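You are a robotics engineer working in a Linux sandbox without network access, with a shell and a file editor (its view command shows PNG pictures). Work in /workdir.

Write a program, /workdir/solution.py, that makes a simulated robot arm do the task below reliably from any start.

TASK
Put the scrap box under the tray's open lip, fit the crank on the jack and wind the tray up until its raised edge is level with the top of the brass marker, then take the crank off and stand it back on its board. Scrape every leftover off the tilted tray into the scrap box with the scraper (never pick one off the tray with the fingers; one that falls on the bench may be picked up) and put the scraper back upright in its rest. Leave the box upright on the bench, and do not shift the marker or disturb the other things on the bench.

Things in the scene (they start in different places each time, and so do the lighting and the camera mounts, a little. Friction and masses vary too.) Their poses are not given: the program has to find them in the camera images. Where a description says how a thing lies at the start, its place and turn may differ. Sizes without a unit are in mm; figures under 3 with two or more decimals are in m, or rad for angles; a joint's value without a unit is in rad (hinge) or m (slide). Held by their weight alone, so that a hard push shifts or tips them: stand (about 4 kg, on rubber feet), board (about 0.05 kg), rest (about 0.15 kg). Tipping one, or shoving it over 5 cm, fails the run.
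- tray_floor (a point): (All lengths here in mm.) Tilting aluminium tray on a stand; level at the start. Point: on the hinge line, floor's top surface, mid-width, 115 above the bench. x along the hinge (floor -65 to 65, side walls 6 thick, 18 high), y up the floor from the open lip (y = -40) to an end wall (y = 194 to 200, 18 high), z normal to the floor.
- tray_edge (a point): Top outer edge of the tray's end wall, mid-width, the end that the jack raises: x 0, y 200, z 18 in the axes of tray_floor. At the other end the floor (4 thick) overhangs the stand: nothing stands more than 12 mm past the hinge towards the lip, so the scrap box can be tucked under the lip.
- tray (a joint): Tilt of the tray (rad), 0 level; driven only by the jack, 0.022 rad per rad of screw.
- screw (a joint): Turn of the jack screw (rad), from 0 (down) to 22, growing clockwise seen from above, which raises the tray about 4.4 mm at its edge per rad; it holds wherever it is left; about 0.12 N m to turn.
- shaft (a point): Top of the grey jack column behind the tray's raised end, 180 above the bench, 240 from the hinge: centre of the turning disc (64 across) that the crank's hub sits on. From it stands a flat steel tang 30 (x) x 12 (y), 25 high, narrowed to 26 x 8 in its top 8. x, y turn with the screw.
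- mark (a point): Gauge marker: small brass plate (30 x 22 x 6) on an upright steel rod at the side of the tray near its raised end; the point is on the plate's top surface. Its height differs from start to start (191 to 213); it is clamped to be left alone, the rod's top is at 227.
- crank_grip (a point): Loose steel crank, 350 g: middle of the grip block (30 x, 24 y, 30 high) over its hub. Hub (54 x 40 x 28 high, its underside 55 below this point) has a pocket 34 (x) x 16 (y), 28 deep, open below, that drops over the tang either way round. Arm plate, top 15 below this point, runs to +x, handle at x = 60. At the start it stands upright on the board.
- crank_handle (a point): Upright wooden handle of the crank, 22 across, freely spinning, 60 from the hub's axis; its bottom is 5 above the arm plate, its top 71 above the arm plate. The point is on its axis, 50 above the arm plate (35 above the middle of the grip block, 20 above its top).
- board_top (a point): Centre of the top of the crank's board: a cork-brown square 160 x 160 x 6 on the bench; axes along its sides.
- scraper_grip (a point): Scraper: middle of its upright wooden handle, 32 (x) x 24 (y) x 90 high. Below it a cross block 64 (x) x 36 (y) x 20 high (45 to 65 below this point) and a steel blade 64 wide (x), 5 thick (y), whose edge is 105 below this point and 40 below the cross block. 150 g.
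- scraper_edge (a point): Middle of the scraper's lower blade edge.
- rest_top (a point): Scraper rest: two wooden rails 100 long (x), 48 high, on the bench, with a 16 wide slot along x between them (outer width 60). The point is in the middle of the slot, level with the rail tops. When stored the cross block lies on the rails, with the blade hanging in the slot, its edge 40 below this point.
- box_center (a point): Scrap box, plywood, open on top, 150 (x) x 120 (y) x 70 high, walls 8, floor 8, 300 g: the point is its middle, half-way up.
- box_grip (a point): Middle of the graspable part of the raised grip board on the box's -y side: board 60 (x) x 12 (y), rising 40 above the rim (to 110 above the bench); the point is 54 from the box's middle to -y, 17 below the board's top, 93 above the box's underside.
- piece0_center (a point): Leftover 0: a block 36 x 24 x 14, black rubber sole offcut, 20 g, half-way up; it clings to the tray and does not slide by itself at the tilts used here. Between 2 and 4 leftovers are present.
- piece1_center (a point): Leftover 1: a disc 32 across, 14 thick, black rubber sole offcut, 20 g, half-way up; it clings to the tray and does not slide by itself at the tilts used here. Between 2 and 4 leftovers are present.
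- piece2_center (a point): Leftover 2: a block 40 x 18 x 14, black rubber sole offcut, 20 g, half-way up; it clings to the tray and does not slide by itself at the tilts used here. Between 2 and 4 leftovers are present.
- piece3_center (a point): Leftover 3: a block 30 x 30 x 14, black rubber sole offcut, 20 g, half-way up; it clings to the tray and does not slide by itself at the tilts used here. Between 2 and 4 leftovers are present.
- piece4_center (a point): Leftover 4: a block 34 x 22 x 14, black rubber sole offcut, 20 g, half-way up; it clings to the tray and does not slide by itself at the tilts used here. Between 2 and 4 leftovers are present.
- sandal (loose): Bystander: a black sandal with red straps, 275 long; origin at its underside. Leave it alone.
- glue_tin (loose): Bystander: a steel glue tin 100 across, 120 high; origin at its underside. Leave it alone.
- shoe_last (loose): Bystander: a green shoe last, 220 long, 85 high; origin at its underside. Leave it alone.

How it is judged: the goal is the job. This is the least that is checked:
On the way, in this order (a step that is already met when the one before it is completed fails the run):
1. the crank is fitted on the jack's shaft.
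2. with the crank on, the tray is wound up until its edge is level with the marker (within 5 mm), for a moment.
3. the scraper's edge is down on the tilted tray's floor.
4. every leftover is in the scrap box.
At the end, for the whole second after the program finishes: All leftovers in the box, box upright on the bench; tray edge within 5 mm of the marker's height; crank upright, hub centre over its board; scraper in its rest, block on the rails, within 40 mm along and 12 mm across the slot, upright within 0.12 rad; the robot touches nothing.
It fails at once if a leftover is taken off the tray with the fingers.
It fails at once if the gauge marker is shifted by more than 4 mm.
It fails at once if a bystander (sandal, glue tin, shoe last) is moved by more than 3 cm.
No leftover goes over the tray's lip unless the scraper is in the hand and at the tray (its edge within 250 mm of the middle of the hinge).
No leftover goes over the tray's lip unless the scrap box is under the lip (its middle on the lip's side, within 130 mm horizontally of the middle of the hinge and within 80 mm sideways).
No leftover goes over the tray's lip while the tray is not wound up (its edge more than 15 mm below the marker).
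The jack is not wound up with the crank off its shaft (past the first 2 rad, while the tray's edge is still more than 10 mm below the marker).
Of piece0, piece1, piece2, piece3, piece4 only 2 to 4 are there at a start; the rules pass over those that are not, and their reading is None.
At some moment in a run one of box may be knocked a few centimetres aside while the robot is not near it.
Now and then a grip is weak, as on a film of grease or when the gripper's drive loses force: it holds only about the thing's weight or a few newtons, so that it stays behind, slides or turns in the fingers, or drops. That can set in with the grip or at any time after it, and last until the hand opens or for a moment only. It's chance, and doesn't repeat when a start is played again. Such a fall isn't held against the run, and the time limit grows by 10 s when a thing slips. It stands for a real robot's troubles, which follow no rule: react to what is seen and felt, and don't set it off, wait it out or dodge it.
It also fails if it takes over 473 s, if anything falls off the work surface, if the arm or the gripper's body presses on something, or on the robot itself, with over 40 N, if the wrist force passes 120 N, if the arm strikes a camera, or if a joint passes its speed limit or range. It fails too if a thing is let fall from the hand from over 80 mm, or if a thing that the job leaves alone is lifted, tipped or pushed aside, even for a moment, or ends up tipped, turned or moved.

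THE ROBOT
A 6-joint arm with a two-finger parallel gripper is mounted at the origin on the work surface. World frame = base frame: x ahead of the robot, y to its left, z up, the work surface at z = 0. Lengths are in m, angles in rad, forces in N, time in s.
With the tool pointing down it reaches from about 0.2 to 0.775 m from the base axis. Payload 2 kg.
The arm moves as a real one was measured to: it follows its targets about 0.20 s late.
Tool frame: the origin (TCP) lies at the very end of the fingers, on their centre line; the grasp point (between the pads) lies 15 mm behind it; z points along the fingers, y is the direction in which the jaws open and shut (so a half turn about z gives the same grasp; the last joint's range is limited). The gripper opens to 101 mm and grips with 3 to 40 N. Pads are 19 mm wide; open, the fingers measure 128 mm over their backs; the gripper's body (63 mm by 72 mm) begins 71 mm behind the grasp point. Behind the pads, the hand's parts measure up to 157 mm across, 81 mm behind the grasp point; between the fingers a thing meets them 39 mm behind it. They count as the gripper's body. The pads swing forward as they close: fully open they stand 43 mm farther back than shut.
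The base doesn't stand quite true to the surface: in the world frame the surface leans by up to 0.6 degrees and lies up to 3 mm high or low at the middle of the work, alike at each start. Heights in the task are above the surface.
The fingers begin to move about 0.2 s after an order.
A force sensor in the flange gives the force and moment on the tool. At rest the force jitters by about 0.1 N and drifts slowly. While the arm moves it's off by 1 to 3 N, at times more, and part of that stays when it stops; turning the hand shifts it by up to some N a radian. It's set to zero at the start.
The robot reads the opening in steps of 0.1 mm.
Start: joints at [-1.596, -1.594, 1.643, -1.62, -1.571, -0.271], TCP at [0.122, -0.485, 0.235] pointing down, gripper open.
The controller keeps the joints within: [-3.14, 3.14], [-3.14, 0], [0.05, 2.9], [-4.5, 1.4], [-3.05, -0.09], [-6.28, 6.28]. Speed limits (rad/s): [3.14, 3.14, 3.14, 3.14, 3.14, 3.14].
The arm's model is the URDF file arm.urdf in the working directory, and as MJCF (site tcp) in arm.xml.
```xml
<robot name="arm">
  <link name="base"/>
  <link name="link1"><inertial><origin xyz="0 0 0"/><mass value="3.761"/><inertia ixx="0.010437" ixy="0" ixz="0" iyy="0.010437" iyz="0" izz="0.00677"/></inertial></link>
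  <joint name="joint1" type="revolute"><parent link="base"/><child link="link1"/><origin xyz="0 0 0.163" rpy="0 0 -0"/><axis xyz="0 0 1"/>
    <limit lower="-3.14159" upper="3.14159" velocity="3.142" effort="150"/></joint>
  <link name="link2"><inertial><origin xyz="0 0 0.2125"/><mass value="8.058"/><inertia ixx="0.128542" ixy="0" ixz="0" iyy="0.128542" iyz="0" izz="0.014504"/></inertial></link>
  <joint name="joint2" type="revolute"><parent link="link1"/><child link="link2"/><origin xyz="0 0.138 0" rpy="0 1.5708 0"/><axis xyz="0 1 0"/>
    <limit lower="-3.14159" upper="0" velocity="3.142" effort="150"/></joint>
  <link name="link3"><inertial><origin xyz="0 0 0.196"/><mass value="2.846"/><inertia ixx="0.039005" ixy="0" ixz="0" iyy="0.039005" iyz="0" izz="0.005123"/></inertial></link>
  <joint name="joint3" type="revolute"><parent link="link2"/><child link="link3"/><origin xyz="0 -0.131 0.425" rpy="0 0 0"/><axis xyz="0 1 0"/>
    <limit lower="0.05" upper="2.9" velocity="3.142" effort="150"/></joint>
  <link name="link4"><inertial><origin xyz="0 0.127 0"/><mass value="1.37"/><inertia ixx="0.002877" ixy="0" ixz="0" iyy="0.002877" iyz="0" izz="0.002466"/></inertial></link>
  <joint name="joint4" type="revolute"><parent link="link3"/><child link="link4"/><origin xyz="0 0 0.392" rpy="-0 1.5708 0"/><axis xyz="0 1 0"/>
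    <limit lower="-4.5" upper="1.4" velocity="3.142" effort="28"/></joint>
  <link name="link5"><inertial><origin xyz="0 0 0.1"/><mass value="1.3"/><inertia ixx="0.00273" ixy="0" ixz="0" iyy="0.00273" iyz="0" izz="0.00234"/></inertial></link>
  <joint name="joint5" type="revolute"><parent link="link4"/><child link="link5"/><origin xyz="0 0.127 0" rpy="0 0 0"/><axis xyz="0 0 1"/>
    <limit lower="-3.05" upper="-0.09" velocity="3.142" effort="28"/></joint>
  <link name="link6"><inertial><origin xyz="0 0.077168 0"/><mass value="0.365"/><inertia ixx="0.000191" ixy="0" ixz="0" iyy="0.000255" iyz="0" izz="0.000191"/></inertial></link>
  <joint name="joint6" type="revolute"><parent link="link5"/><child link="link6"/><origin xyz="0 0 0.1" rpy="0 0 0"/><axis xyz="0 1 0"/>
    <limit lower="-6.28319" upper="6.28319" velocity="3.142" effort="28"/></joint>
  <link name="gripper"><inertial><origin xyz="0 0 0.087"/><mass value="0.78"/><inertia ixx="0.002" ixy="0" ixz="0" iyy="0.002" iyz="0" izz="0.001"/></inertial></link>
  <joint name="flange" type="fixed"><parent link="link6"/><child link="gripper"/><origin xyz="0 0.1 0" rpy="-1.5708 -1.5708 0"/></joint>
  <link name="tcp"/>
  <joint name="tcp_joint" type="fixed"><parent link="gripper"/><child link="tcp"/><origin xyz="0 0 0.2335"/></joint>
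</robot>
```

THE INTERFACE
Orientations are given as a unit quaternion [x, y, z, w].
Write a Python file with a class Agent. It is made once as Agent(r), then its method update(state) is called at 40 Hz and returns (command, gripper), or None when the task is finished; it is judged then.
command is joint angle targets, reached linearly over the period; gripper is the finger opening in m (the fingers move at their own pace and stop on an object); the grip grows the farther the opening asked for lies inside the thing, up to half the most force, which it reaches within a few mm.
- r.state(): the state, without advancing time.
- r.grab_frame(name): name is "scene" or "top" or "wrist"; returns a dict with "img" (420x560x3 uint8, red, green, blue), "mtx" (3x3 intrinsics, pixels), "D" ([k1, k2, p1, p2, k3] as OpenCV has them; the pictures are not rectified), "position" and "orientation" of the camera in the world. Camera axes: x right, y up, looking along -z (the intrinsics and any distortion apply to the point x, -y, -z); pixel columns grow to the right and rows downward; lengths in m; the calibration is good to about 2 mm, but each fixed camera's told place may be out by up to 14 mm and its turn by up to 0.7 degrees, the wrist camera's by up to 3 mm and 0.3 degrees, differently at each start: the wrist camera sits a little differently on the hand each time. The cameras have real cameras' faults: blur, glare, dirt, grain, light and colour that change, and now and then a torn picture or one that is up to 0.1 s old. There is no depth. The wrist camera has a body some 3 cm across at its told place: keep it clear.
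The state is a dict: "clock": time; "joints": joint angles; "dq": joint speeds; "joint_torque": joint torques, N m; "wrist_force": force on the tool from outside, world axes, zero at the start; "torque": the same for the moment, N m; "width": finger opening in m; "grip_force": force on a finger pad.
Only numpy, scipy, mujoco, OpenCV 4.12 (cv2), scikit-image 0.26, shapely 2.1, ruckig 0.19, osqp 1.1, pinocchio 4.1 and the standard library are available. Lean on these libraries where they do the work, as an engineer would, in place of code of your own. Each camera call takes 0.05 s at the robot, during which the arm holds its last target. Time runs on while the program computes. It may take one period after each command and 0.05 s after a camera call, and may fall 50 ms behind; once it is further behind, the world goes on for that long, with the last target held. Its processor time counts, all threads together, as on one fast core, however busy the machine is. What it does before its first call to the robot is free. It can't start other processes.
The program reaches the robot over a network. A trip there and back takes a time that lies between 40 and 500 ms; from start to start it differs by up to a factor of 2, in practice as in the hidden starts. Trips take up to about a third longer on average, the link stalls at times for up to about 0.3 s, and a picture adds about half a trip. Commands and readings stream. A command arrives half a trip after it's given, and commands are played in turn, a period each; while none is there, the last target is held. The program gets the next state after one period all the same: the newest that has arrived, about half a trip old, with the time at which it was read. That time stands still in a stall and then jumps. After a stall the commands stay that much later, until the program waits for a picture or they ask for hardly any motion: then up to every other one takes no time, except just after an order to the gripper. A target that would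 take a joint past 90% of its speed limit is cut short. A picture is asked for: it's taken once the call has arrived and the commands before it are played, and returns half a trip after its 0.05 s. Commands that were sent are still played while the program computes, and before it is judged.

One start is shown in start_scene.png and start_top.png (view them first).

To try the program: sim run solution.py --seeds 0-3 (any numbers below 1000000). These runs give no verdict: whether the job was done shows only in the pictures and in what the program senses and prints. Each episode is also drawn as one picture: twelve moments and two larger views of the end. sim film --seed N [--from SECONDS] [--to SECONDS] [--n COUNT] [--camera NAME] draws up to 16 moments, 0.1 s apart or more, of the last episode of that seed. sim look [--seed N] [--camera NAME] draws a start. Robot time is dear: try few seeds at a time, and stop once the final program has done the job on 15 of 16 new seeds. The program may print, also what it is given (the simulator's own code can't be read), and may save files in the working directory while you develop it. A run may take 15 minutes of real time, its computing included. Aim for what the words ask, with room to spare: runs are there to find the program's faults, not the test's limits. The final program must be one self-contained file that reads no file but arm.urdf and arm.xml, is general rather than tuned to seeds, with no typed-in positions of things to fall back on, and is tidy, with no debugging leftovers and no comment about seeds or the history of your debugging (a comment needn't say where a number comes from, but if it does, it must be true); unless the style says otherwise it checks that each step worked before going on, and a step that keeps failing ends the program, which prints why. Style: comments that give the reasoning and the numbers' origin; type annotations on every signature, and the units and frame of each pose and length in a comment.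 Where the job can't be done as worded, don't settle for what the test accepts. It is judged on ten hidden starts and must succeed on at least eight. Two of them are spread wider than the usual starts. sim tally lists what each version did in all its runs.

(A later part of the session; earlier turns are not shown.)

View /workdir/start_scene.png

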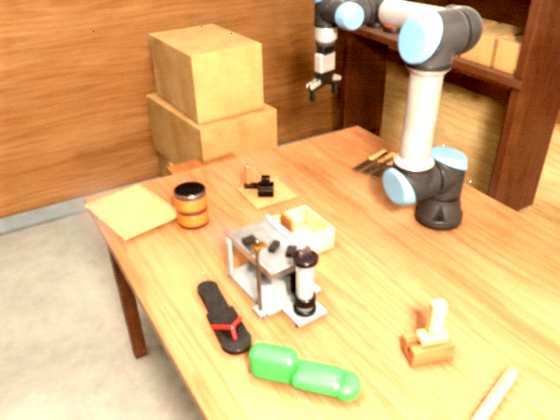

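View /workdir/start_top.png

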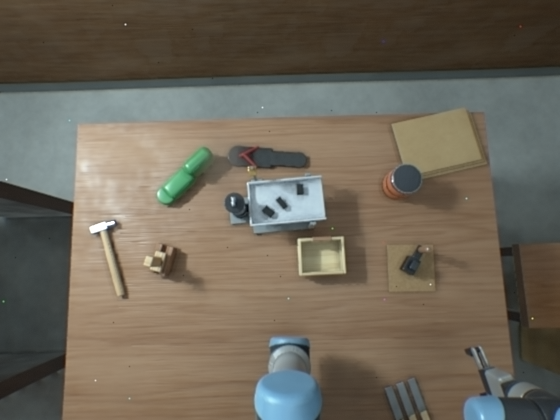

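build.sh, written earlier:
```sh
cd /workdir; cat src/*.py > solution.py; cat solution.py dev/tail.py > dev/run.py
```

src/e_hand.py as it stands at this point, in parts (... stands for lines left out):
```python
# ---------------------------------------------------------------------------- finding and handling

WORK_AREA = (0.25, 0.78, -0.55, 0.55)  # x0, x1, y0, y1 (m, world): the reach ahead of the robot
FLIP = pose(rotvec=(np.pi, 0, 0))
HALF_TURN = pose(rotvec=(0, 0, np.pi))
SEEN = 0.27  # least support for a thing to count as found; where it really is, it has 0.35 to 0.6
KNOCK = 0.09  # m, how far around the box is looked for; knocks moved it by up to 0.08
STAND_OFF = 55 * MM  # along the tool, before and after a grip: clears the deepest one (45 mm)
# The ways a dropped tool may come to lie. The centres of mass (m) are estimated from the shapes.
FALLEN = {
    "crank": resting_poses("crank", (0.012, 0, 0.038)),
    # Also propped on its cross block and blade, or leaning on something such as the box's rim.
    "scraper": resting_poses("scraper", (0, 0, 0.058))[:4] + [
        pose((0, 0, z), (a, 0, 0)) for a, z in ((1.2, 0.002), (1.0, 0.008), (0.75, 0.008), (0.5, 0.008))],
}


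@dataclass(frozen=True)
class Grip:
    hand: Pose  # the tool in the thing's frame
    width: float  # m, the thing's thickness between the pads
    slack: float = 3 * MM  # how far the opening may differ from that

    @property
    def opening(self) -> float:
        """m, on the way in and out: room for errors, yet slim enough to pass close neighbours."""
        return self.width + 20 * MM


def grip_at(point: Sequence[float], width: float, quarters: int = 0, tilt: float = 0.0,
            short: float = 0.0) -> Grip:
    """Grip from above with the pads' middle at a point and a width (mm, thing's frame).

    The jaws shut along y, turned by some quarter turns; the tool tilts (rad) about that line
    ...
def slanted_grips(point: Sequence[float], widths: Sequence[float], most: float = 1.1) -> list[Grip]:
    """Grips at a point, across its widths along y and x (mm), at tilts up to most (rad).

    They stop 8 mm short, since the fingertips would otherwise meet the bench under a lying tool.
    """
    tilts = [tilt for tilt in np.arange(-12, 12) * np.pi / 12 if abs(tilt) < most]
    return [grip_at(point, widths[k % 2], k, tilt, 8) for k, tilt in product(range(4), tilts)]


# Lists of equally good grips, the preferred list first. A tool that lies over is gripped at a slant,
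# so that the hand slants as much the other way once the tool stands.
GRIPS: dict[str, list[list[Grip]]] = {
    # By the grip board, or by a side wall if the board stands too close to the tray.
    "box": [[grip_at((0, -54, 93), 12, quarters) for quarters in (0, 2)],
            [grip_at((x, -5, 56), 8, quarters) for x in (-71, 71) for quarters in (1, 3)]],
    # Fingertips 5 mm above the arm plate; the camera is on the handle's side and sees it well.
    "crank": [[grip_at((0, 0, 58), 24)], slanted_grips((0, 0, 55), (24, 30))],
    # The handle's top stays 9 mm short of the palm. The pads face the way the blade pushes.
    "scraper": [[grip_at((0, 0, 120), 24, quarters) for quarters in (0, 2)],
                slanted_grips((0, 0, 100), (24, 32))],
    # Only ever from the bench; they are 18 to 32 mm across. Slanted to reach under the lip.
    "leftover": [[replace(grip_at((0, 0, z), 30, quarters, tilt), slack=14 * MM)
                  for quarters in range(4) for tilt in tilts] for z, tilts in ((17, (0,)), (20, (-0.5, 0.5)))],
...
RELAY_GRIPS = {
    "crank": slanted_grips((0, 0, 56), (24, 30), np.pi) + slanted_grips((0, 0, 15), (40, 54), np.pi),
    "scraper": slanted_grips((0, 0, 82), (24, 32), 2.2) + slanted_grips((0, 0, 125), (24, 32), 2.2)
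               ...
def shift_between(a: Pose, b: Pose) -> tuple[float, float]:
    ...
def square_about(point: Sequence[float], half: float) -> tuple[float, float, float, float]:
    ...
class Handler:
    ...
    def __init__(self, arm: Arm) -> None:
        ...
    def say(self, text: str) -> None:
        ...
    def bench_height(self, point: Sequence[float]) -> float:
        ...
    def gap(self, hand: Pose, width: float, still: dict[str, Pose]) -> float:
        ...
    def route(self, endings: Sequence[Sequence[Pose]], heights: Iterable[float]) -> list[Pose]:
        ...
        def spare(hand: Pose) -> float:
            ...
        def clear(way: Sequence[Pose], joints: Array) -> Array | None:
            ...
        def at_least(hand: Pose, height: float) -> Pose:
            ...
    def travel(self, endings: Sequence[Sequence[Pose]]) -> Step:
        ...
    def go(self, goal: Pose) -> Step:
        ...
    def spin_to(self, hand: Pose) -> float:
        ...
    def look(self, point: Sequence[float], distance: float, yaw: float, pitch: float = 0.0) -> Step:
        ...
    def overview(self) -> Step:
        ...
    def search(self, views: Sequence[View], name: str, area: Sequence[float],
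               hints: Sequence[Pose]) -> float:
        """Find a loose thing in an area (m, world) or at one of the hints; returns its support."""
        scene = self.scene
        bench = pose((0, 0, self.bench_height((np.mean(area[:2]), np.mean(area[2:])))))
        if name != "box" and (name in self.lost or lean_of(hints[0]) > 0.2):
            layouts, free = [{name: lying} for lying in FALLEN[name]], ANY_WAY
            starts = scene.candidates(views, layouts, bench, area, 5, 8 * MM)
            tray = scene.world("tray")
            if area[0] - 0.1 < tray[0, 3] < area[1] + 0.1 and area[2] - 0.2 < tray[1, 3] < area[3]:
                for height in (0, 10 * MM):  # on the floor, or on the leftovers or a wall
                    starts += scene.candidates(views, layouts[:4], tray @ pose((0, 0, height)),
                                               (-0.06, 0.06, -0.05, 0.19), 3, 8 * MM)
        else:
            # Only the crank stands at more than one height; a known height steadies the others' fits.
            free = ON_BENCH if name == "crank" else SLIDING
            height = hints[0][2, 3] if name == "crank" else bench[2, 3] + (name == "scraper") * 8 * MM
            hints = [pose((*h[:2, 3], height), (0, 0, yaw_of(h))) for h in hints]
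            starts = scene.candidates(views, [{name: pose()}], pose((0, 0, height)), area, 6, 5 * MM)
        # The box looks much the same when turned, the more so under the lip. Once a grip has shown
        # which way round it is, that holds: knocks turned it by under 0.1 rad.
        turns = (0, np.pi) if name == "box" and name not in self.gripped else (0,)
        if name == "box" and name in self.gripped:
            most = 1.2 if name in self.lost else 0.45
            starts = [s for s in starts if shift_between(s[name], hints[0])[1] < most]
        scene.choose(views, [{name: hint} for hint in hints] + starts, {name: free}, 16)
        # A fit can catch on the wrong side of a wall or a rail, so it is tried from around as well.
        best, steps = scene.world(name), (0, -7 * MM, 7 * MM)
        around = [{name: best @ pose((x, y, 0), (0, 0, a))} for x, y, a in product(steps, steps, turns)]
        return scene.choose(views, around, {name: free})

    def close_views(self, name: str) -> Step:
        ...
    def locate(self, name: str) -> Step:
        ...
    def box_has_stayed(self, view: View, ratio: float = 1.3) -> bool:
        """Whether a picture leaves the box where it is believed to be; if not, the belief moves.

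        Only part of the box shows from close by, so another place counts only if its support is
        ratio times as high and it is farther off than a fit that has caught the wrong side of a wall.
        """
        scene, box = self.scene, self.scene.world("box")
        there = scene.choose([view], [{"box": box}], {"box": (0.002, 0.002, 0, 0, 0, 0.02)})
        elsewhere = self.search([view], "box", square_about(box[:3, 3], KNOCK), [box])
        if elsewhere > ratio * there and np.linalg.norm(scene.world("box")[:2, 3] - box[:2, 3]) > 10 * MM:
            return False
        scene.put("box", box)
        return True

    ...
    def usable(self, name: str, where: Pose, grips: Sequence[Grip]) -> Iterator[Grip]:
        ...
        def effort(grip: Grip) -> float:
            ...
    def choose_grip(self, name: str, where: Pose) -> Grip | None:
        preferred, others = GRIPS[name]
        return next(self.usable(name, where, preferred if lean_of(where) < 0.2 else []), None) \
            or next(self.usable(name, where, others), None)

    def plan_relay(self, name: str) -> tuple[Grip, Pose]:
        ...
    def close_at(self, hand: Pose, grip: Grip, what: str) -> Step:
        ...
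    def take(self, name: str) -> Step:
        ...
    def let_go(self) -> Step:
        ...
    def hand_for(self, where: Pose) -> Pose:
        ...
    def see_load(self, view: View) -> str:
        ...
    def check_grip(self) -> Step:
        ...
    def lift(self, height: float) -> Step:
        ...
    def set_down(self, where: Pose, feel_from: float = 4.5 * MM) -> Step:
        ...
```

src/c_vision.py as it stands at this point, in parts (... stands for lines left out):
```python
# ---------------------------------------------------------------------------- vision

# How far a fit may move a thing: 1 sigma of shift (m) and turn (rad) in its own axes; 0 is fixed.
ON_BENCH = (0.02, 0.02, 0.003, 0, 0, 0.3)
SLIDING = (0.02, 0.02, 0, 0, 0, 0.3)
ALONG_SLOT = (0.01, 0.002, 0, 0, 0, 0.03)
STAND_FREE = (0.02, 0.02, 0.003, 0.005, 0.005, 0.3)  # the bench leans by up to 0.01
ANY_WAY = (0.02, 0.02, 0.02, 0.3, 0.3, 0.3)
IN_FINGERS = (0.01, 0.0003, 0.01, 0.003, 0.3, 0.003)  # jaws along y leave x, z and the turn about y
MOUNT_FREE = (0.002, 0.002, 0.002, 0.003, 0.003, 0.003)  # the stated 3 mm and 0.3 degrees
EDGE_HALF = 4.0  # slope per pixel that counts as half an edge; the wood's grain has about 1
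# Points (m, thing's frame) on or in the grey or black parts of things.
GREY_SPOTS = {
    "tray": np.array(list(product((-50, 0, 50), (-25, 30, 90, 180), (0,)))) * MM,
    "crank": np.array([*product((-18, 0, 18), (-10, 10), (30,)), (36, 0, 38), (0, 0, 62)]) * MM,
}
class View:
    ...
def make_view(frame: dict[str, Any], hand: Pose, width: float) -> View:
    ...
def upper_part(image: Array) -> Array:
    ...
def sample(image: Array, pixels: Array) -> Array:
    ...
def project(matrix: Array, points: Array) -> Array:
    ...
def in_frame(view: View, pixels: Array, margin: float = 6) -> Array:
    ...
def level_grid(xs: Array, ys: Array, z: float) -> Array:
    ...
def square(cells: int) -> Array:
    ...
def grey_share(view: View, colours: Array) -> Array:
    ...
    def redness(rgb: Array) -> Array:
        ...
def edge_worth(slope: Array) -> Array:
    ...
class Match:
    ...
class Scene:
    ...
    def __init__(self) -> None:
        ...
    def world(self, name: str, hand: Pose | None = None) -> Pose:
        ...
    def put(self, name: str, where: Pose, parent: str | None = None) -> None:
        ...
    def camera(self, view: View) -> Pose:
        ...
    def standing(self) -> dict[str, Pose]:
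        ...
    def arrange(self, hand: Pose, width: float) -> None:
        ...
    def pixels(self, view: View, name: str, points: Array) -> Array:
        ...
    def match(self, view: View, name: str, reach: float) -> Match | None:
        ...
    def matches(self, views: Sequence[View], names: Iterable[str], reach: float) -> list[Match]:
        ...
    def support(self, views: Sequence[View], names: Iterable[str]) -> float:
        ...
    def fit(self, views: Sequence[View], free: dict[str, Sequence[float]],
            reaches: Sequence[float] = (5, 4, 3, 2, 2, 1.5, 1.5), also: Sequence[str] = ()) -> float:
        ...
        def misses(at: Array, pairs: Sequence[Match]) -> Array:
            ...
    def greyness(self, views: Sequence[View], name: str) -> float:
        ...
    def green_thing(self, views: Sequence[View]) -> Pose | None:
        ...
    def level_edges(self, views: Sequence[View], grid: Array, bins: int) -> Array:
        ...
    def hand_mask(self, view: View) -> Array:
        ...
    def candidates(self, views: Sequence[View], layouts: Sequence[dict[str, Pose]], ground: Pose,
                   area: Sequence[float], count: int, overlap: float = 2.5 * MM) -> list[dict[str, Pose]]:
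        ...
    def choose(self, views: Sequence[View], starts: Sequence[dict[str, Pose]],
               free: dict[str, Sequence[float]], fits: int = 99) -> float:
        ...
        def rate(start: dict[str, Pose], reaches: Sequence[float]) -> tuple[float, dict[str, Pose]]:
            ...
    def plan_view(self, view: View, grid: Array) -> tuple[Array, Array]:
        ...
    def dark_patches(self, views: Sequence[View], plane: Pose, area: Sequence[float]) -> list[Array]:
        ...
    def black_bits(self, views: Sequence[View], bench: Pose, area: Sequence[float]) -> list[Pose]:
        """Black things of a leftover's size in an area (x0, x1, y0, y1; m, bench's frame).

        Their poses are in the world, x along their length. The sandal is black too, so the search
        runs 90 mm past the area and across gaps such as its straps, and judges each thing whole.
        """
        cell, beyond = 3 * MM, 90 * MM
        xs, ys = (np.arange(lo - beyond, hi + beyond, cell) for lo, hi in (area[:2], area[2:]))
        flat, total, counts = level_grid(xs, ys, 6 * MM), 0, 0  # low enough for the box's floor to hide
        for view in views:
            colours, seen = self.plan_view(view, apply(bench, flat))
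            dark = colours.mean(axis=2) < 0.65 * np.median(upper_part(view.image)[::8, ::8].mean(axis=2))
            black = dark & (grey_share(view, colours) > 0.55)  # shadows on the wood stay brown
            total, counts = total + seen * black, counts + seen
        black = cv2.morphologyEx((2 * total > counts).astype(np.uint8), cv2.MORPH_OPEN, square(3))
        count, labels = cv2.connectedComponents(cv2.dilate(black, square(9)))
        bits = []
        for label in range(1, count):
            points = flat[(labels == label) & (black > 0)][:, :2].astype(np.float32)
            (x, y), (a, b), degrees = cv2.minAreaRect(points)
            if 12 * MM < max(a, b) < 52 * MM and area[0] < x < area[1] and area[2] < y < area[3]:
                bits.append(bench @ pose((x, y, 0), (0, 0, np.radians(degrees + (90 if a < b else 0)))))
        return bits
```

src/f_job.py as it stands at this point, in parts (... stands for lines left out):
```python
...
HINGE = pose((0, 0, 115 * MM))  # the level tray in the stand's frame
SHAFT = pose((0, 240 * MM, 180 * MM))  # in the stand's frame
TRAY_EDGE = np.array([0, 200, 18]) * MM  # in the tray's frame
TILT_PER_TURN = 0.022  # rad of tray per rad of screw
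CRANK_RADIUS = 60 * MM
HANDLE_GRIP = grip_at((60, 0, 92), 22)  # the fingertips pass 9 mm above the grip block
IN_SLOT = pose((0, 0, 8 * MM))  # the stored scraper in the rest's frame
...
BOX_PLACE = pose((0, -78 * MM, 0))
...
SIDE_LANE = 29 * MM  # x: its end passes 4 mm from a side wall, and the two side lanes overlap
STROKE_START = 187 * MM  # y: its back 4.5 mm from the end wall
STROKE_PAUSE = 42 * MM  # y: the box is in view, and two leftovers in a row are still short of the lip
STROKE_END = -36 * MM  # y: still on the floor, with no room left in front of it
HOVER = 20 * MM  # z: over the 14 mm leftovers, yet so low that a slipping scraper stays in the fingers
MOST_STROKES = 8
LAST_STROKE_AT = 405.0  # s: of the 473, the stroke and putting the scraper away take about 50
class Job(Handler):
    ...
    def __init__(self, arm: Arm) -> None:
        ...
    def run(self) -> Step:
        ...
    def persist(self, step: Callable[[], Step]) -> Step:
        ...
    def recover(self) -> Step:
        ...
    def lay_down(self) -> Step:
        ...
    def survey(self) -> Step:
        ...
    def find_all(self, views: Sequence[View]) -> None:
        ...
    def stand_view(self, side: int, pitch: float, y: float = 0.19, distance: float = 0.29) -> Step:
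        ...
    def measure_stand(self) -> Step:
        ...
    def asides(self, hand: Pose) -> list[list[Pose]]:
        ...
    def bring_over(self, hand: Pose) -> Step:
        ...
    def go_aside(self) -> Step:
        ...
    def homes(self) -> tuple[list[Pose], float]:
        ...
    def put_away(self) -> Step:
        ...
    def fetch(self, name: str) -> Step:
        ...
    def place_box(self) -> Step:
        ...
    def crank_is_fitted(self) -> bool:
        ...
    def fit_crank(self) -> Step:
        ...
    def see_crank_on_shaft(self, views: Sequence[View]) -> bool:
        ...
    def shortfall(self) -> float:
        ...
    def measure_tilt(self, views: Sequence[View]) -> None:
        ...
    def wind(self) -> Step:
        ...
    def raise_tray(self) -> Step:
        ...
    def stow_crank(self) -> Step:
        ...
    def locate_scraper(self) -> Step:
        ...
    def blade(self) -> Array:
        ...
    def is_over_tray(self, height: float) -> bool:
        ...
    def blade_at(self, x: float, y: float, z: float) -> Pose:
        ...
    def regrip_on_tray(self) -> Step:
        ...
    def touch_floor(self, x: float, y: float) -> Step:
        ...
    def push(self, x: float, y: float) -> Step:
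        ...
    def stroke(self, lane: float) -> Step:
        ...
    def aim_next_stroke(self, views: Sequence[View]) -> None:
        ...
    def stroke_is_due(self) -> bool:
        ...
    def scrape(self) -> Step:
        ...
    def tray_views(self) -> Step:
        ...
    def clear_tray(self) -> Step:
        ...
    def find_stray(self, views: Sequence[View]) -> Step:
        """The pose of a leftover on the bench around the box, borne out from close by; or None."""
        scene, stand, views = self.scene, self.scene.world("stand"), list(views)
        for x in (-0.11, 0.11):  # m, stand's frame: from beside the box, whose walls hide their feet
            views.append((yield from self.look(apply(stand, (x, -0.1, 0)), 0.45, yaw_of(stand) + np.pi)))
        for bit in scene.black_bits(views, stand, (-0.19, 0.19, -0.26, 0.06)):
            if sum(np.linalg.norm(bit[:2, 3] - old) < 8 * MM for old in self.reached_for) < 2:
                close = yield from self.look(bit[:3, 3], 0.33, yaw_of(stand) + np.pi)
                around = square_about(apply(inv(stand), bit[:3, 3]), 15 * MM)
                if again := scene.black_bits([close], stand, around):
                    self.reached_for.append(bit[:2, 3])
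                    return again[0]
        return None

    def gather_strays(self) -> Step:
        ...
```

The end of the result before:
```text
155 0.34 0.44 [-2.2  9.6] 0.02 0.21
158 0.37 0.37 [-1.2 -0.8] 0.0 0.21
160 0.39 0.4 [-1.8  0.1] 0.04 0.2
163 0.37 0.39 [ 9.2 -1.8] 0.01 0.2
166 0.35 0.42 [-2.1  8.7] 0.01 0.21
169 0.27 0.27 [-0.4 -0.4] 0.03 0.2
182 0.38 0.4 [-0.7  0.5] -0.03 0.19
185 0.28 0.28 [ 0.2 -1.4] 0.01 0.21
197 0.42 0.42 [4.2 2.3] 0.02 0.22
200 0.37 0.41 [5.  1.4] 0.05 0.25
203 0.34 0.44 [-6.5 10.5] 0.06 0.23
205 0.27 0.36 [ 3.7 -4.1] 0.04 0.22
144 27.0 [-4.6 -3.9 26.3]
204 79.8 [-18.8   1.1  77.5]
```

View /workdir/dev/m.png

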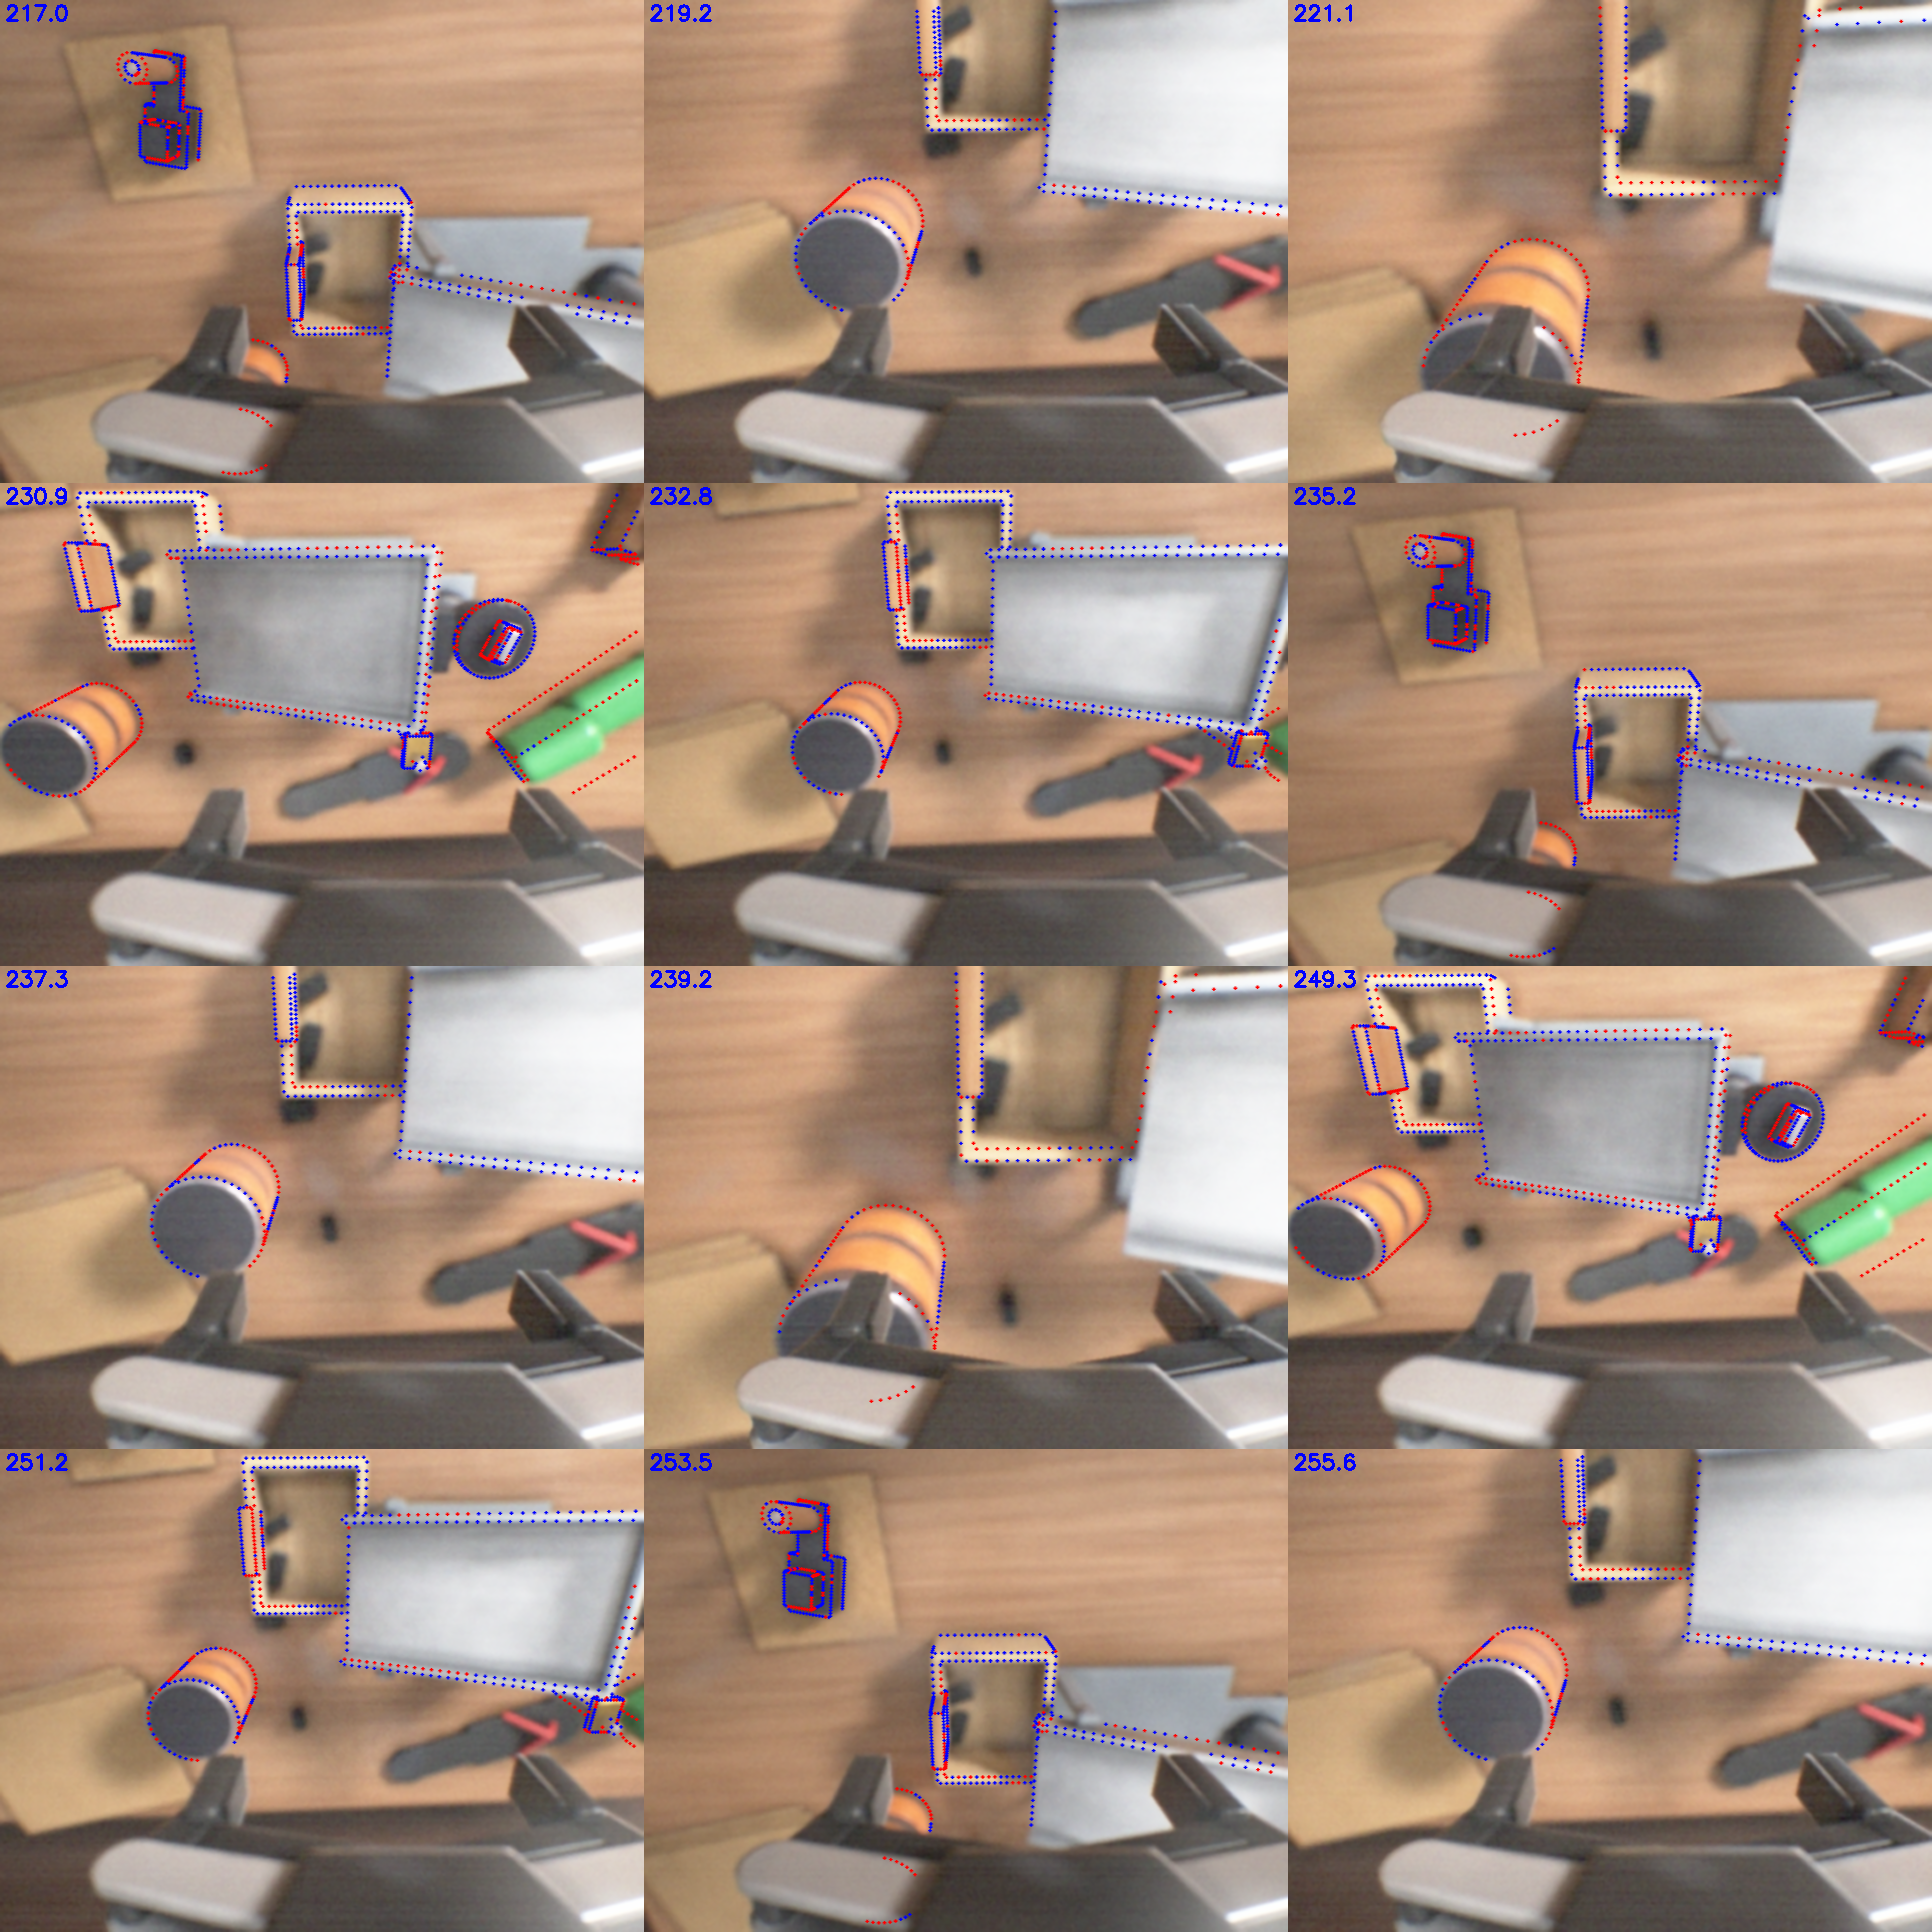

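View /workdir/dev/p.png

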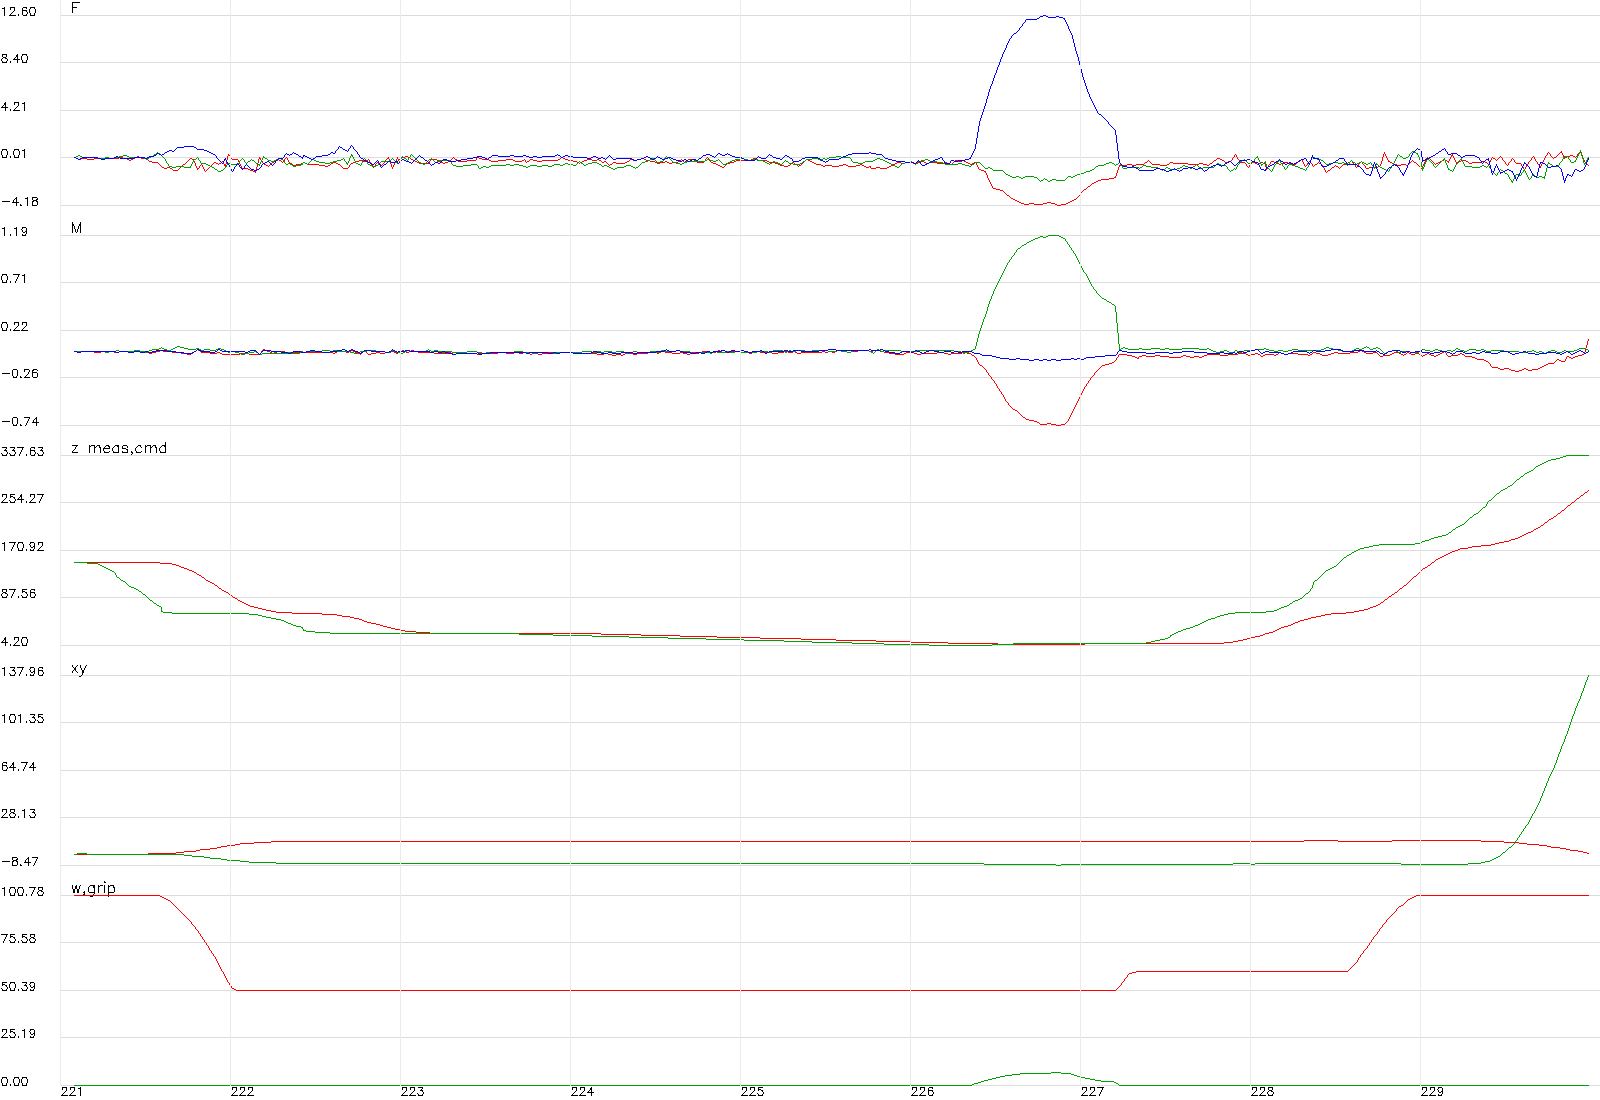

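```bash
cd /workdir && python - <<'E'
p='src/e_hand.py'; s=open(p).read()
s=s.replace('''    slack: float = 3 * MM  # how far the opening may differ from that

    @property
    def opening(self) -> float:
        """m, on the way in and out: room for errors, yet slim enough to pass close neighbours."""
        return self.width + 20 * MM
''','''    slack: float = 3 * MM  # m, how far the opening may differ from that
    room: float = 10 * MM  # m on each side: enough for errors, yet slim enough to pass close neighbours

    @property
    def opening(self) -> float:
        """m, on the way in and out."""
        return self.width + 2 * self.room
''')
s=s.replace('''    # By the grip board, or by a side wall if the board stands too close to the tray.
    "box": [[grip_at((0, -54, 93), 12, quarters) for quarters in (0, 2)],
            [grip_at((x, -5, 56), 8, quarters) for x in (-71, 71) for quarters in (1, 3)]],
''','''    # By the grip board, with room for a misfit if possible; by a side wall if the tray is too close.
    "box": [[replace(grip_at((0, -54, 93), 12, quarters), room=18 * MM) for quarters in (0, 2)],
            [grip_at((0, -54, 93), 12, quarters) for quarters in (0, 2)],
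            [grip_at((x, -5, 56), 8, quarters) for x in (-71, 71) for quarters in (1, 3)]],
''')
s=s.replace('''they are 18 to 32 mm across. Slanted to reach under the lip.
    "leftover": [[replace(grip_at((0, 0, z), 30, quarters, tilt), slack=14 * MM)
                  for quarters in range(4) for tilt in tilts] for z, tilts in ((17, (0,)), (20, (-0.5, 0.5)))],''','''they are 14 to 40 mm across. Slanted to reach under the lip.
    "leftover": [[replace(grip_at((0, 0, z), 30, quarters, tilt), slack=18 * MM, room=14 * MM)
                  for quarters in range(4) for tilt in tilts]
                 for z, tilts in ((17, (0,)), (20, (-0.5, 0.5)))],''')
s=s.replace('''        preferred, others = GRIPS[name]
        return next(self.usable(name, where, preferred if lean_of(where) < 0.2 else []), None) \\
            or next(self.usable(name, where, others), None)
''','''        """The best usable grip on a thing at a pose. The first list is for upright things only."""
        lists = GRIPS[name][0 if lean_of(where) < 0.2 else 1:]
        return next((grip for grips in lists for grip in self.usable(name, where, grips)), None)
''')
s=s.replace('''        return scene.choose(views, around, {name: free})
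''','''        support = scene.choose(views, around, {name: free})
        # Half hidden, it may still misfit by a wall's thickness. The hand's word is better than that.
        distance, angle = shift_between(scene.world(name), hints[0])
        if name == "box" and name in self.gripped - self.lost and distance < MISFIT and angle < 0.1:
            scene.choose(views, [{name: hints[0]}], {name: TRIMMING})
        return support
''')
s=s.replace('''{"box": (0.002, 0.002, 0, 0, 0, 0.02)})''','''{"box": TRIMMING})''').replace('''np.linalg.norm(scene.world("box")[:2, 3] - box[:2, 3]) > 10 * MM''','''shift_between(scene.world("box"), box)[0] > MISFIT''')
s=s.replace("ratio times as high and it is farther off than a fit that has caught the wrong side of a wall.","ratio times as high and it is farther off than a misfit.")
s=s.replace("STAND_OFF = 55","MISFIT = 13 * MM  # how far off the box can seem when a fit catches the wrong side of its walls\nSTAND_OFF = 55")
open(p,'w').write(s)
p='src/c_vision.py'; s=open(p).read()
s=s.replace("ALONG_SLOT =","TRIMMING = (0.002, 0.002, 0, 0, 0, 0.02)\nALONG_SLOT =").replace("(2 * total > counts)","(3 * total > counts)")
open(p,'w').write(s)
p='src/f_job.py'; s=open(p).read()
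s=s.replace('''                close = yield from self.look(bit[:3, 3], 0.33, yaw_of(stand) + np.pi)
''','''                x, y = bit[:2, 3] - scene.world("box")[:2, 3]  # the camera goes on this side, likewise
                close = yield from self.look(bit[:3, 3], 0.33, np.arctan2(y, x))
''').replace("apply(inv(stand), bit[:3, 3]), 15 * MM)","apply(inv(stand), bit[:3, 3]), 20 * MM)").replace("(-0.19, 0.19, -0.26, 0.06)","(-0.2, 0.2, -0.26, 0.06)")
open(p,'w').write(s)
E
sh dev/build.sh; (cat dev/run.py; echo; echo 'BOX_PLACE = pose((-48 * MM, -78 * MM, 0))') > dev/stray.py
(sim run dev/stray.py --seeds 6 > dev/log_stray.txt 2>&1 & for s in 24 25 26; do sim run dev/run.py --seeds $s > dev/log_$s.txt 2>&1 & done; wait); grep -v "#" dev/log_stray.txt dev/log_2[456].txt -h; grep -h "search.*box\|stayed" dev/log_2[456].txt; sim tally | tail -3
```

```text
seed 6: ran (260.76 s, 20.02 s of it while the program computed)
  peaks (forces smoothed over 0.04 s; joint_speed as a share of its limit): {'wrist_N': 23.04, 'joint_speed': 0.6}
  printed:
    REC dev/rec/2e131c.pkl
    [  9.6 s] survey: done
    [ 23.7 s] the marker is 213.1 mm high
    [ 23.7 s] measure stand: done
    [ 50.6 s] place box: done
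    [104.7 s] the tray's edge is -0.4 mm from the marker's height
    [104.7 s] raise tray: done
    [133.3 s] stow crank: done
    [221.6 s] the tray's edge is -1.6 mm from the marker's height
    [221.6 s] clear tray: done
    [229.8 s] a leftover lies on the bench
    [238.8 s] setback: the grip was lost: the opening changed to 21 mm
    [259.1 s] gather strays: done
seed 6 drawn, picture: /workdir/pics/film_35_6.png
1 run
seed 24: ran (342.52 s, 29.6 s of it while the program computed)
  peaks (forces smoothed over 0.04 s; joint_speed as a share of its limit): {'wrist_N': 29.49, 'joint_speed': 0.59}
  printed:
    REC dev/rec/443633.pkl
    [ 10.1 s] survey: done
    [ 27.3 s] the marker is 202.5 mm high
    [ 27.3 s] measure stand: done
    [ 79.1 s] place box: done
    [134.6 s] the tray's edge is +1.9 mm from the marker's height
    [134.6 s] raise tray: done
    [163.5 s] stow crank: done
    [200.9 s] setback: the scraper has slipped in the fingers
    [254.4 s] setback: the scraper has slipped in the fingers
    [311.5 s] setback: the scraper has slipped in the fingers
    [318.6 s] setback: the scraper could not be gripped afresh
    [319.4 s] the scraper has left the fingers
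    [339.2 s] stopped: the scraper lies where the fingers cannot get at it
seed 24 drawn, picture: /workdir/pics/film_36_24.png
1 run
seed 25: ran (238.4 s, 18.48 s of it while the program computed)
  peaks (forces smoothed over 0.04 s; joint_speed as a share of its limit): {'wrist_N': 25.68, 'joint_speed': 0.6}
  printed:
    REC dev/rec/e48ef4.pkl
    [ 10.3 s] survey: done
    [ 26.5 s] the marker is 191.3 mm high
    [ 26.5 s] measure stand: done
    [ 54.9 s] place box: done
    [107.0 s] the tray's edge is -0.2 mm from the marker's height
    [107.0 s] raise tray: done
    [136.5 s] stow crank: done
    [231.7 s] the tray's edge is -1.9 mm from the marker's height
    [231.7 s] clear tray: done
    [236.5 s] gather strays: done
seed 25 drawn, picture: /workdir/pics/film_38_25.png
1 run
seed 26: ran (237.92 s, 21.89 s of it while the program computed)
  peaks (forces smoothed over 0.04 s; joint_speed as a share of its limit): {'wrist_N': 26.75, 'joint_speed': 0.6}
  printed:
    REC dev/rec/eae102.pkl
    [ 10.0 s] survey: done
    [ 26.4 s] the marker is 209.1 mm high
    [ 26.4 s] measure stand: done
    [ 59.2 s] place box: done
    [113.2 s] the tray's edge is -0.4 mm from the marker's height
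    [113.2 s] raise tray: done
    [142.1 s] stow crank: done
    [231.5 s] the tray's edge is -1.2 mm from the marker's height
    [231.5 s] clear tray: done
    [236.2 s] gather strays: done
seed 26 drawn, picture: /workdir/pics/film_37_26.png
1 run
    [ 32.6 s] #search [0.46, 0.45] box [449.0, 98.5, -0.3, 0.0, 0.0, 87.5]
    [ 35.4 s] #search [0.43, 0.43] box [448.7, 99.5, -0.4, 0.0, 0.0, 87.6]
    [ 35.4 s] #stayed True there 0.44
    [ 58.7 s] #search [0.51, 0.51] box [570.5, -179.5, 2.2, 0.0, 0.0, -1.1]
    [ 61.1 s] #search [0.4, 0.45, 0.41] box [570.7, -178.2, 2.2, 0.0, 0.0, -0.9]
    [ 61.1 s] #stayed True there 0.40
    [ 79.1 s] #search [0.48, 0.48, 0.48] box [622.4, -187.8, 2.2, 0.0, 0.0, -0.0]
    [170.6 s] #search [0.41, 0.42, 0.41] box [621.4, -187.0, 2.2, 0.0, 0.0, 0.1]
    [223.6 s] #search [0.4, 0.41, 0.4] box [621.7, -186.8, 2.1, 0.0, 0.0, 0.4]
    [277.1 s] #search [0.4, 0.4, 0.4] box [621.7, -186.4, 2.1, 0.0, 0.0, 0.6]
    [304.5 s] #search [0.39, 0.39, 0.39] box [621.8, -186.5, 2.1, 0.0, 0.0, -0.2]
    [304.5 s] #stayed True there 0.38
    [326.3 s] #search [0.38, 0.37, 0.38] box [621.9, -186.7, 2.1, 0.0, 0.0, 0.3]
    [ 32.0 s] #search [0.55, 0.55] box [401.3, 9.3, 1.8, 0.0, 0.0, 87.8]
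    [ 34.6 s] #search [0.49, 0.49] box [401.0, 9.1, 1.7, 0.0, 0.0, 87.9]
    [ 34.6 s] #stayed True there 0.49
    [ 54.9 s] #search [0.54, 0.53, 0.54] box [595.4, -137.5, 1.9, 0.0, 0.0, -2.7]
    [143.9 s] #search [0.53, 0.53, 0.53] box [595.2, -137.3, 1.9, 0.0, 0.0, -2.5]
    [175.2 s] #search [0.38, 0.38, 0.38] box [595.2, -137.6, 1.9, 0.0, 0.0, -2.6]
    [175.2 s] #stayed True there 0.38
    [195.0 s] #search [0.4, 0.39, 0.4] box [595.4, -137.2, 1.9, 0.0, 0.0, -2.5]
    [195.0 s] #stayed True there 0.39
    [231.7 s] #search [0.5, 0.5, 0.5] box [595.8, -137.5, 1.9, 0.0, 0.0, -2.7]
    [ 31.8 s] #search [0.59, 0.58] box [450.9, 70.1, 1.5, 0.0, 0.0, 98.0]
    [ 35.6 s] #search [0.45, 0.45] box [451.2, 70.7, 1.3, 0.0, 0.0, 97.9]
    [ 35.6 s] #stayed True there 0.45
    [ 59.2 s] #search [0.59, 0.59, 0.59] box [620.1, -122.0, 1.3, 0.0, 0.0, 3.2]
    [147.6 s] #search [0.52, 0.52, 0.52] box [620.1, -122.3, 1.3, 0.0, 0.0, 3.2]
    [177.6 s] #search [0.45, 0.45, 0.46] box [619.7, -122.5, 1.3, 0.0, 0.0, 3.4]
    [177.6 s] #stayed True there 0.45
    [196.9 s] #search [0.49, 0.49, 0.49] box [619.5, -122.3, 1.3, 0.0, 0.0, 3.5]
    [196.9 s] #stayed True there 0.49
    [231.5 s] #search [0.59, 0.59, 0.59] box [619.7, -122.5, 1.3, 0.0, 0.0, 3.4]
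version 19, dev/run.py: 3 runs, on seeds 24-26; peak wrist force 30 N, highest fall 66 mm, largest shift of a thing to be left alone 0 mm
version 20, dev/stray.py: 1 runs, on seeds 6; peak wrist force 23 N, highest fall 58 mm, largest shift of a thing to be left alone 0 mm
The program as it stands hasn't run.
```

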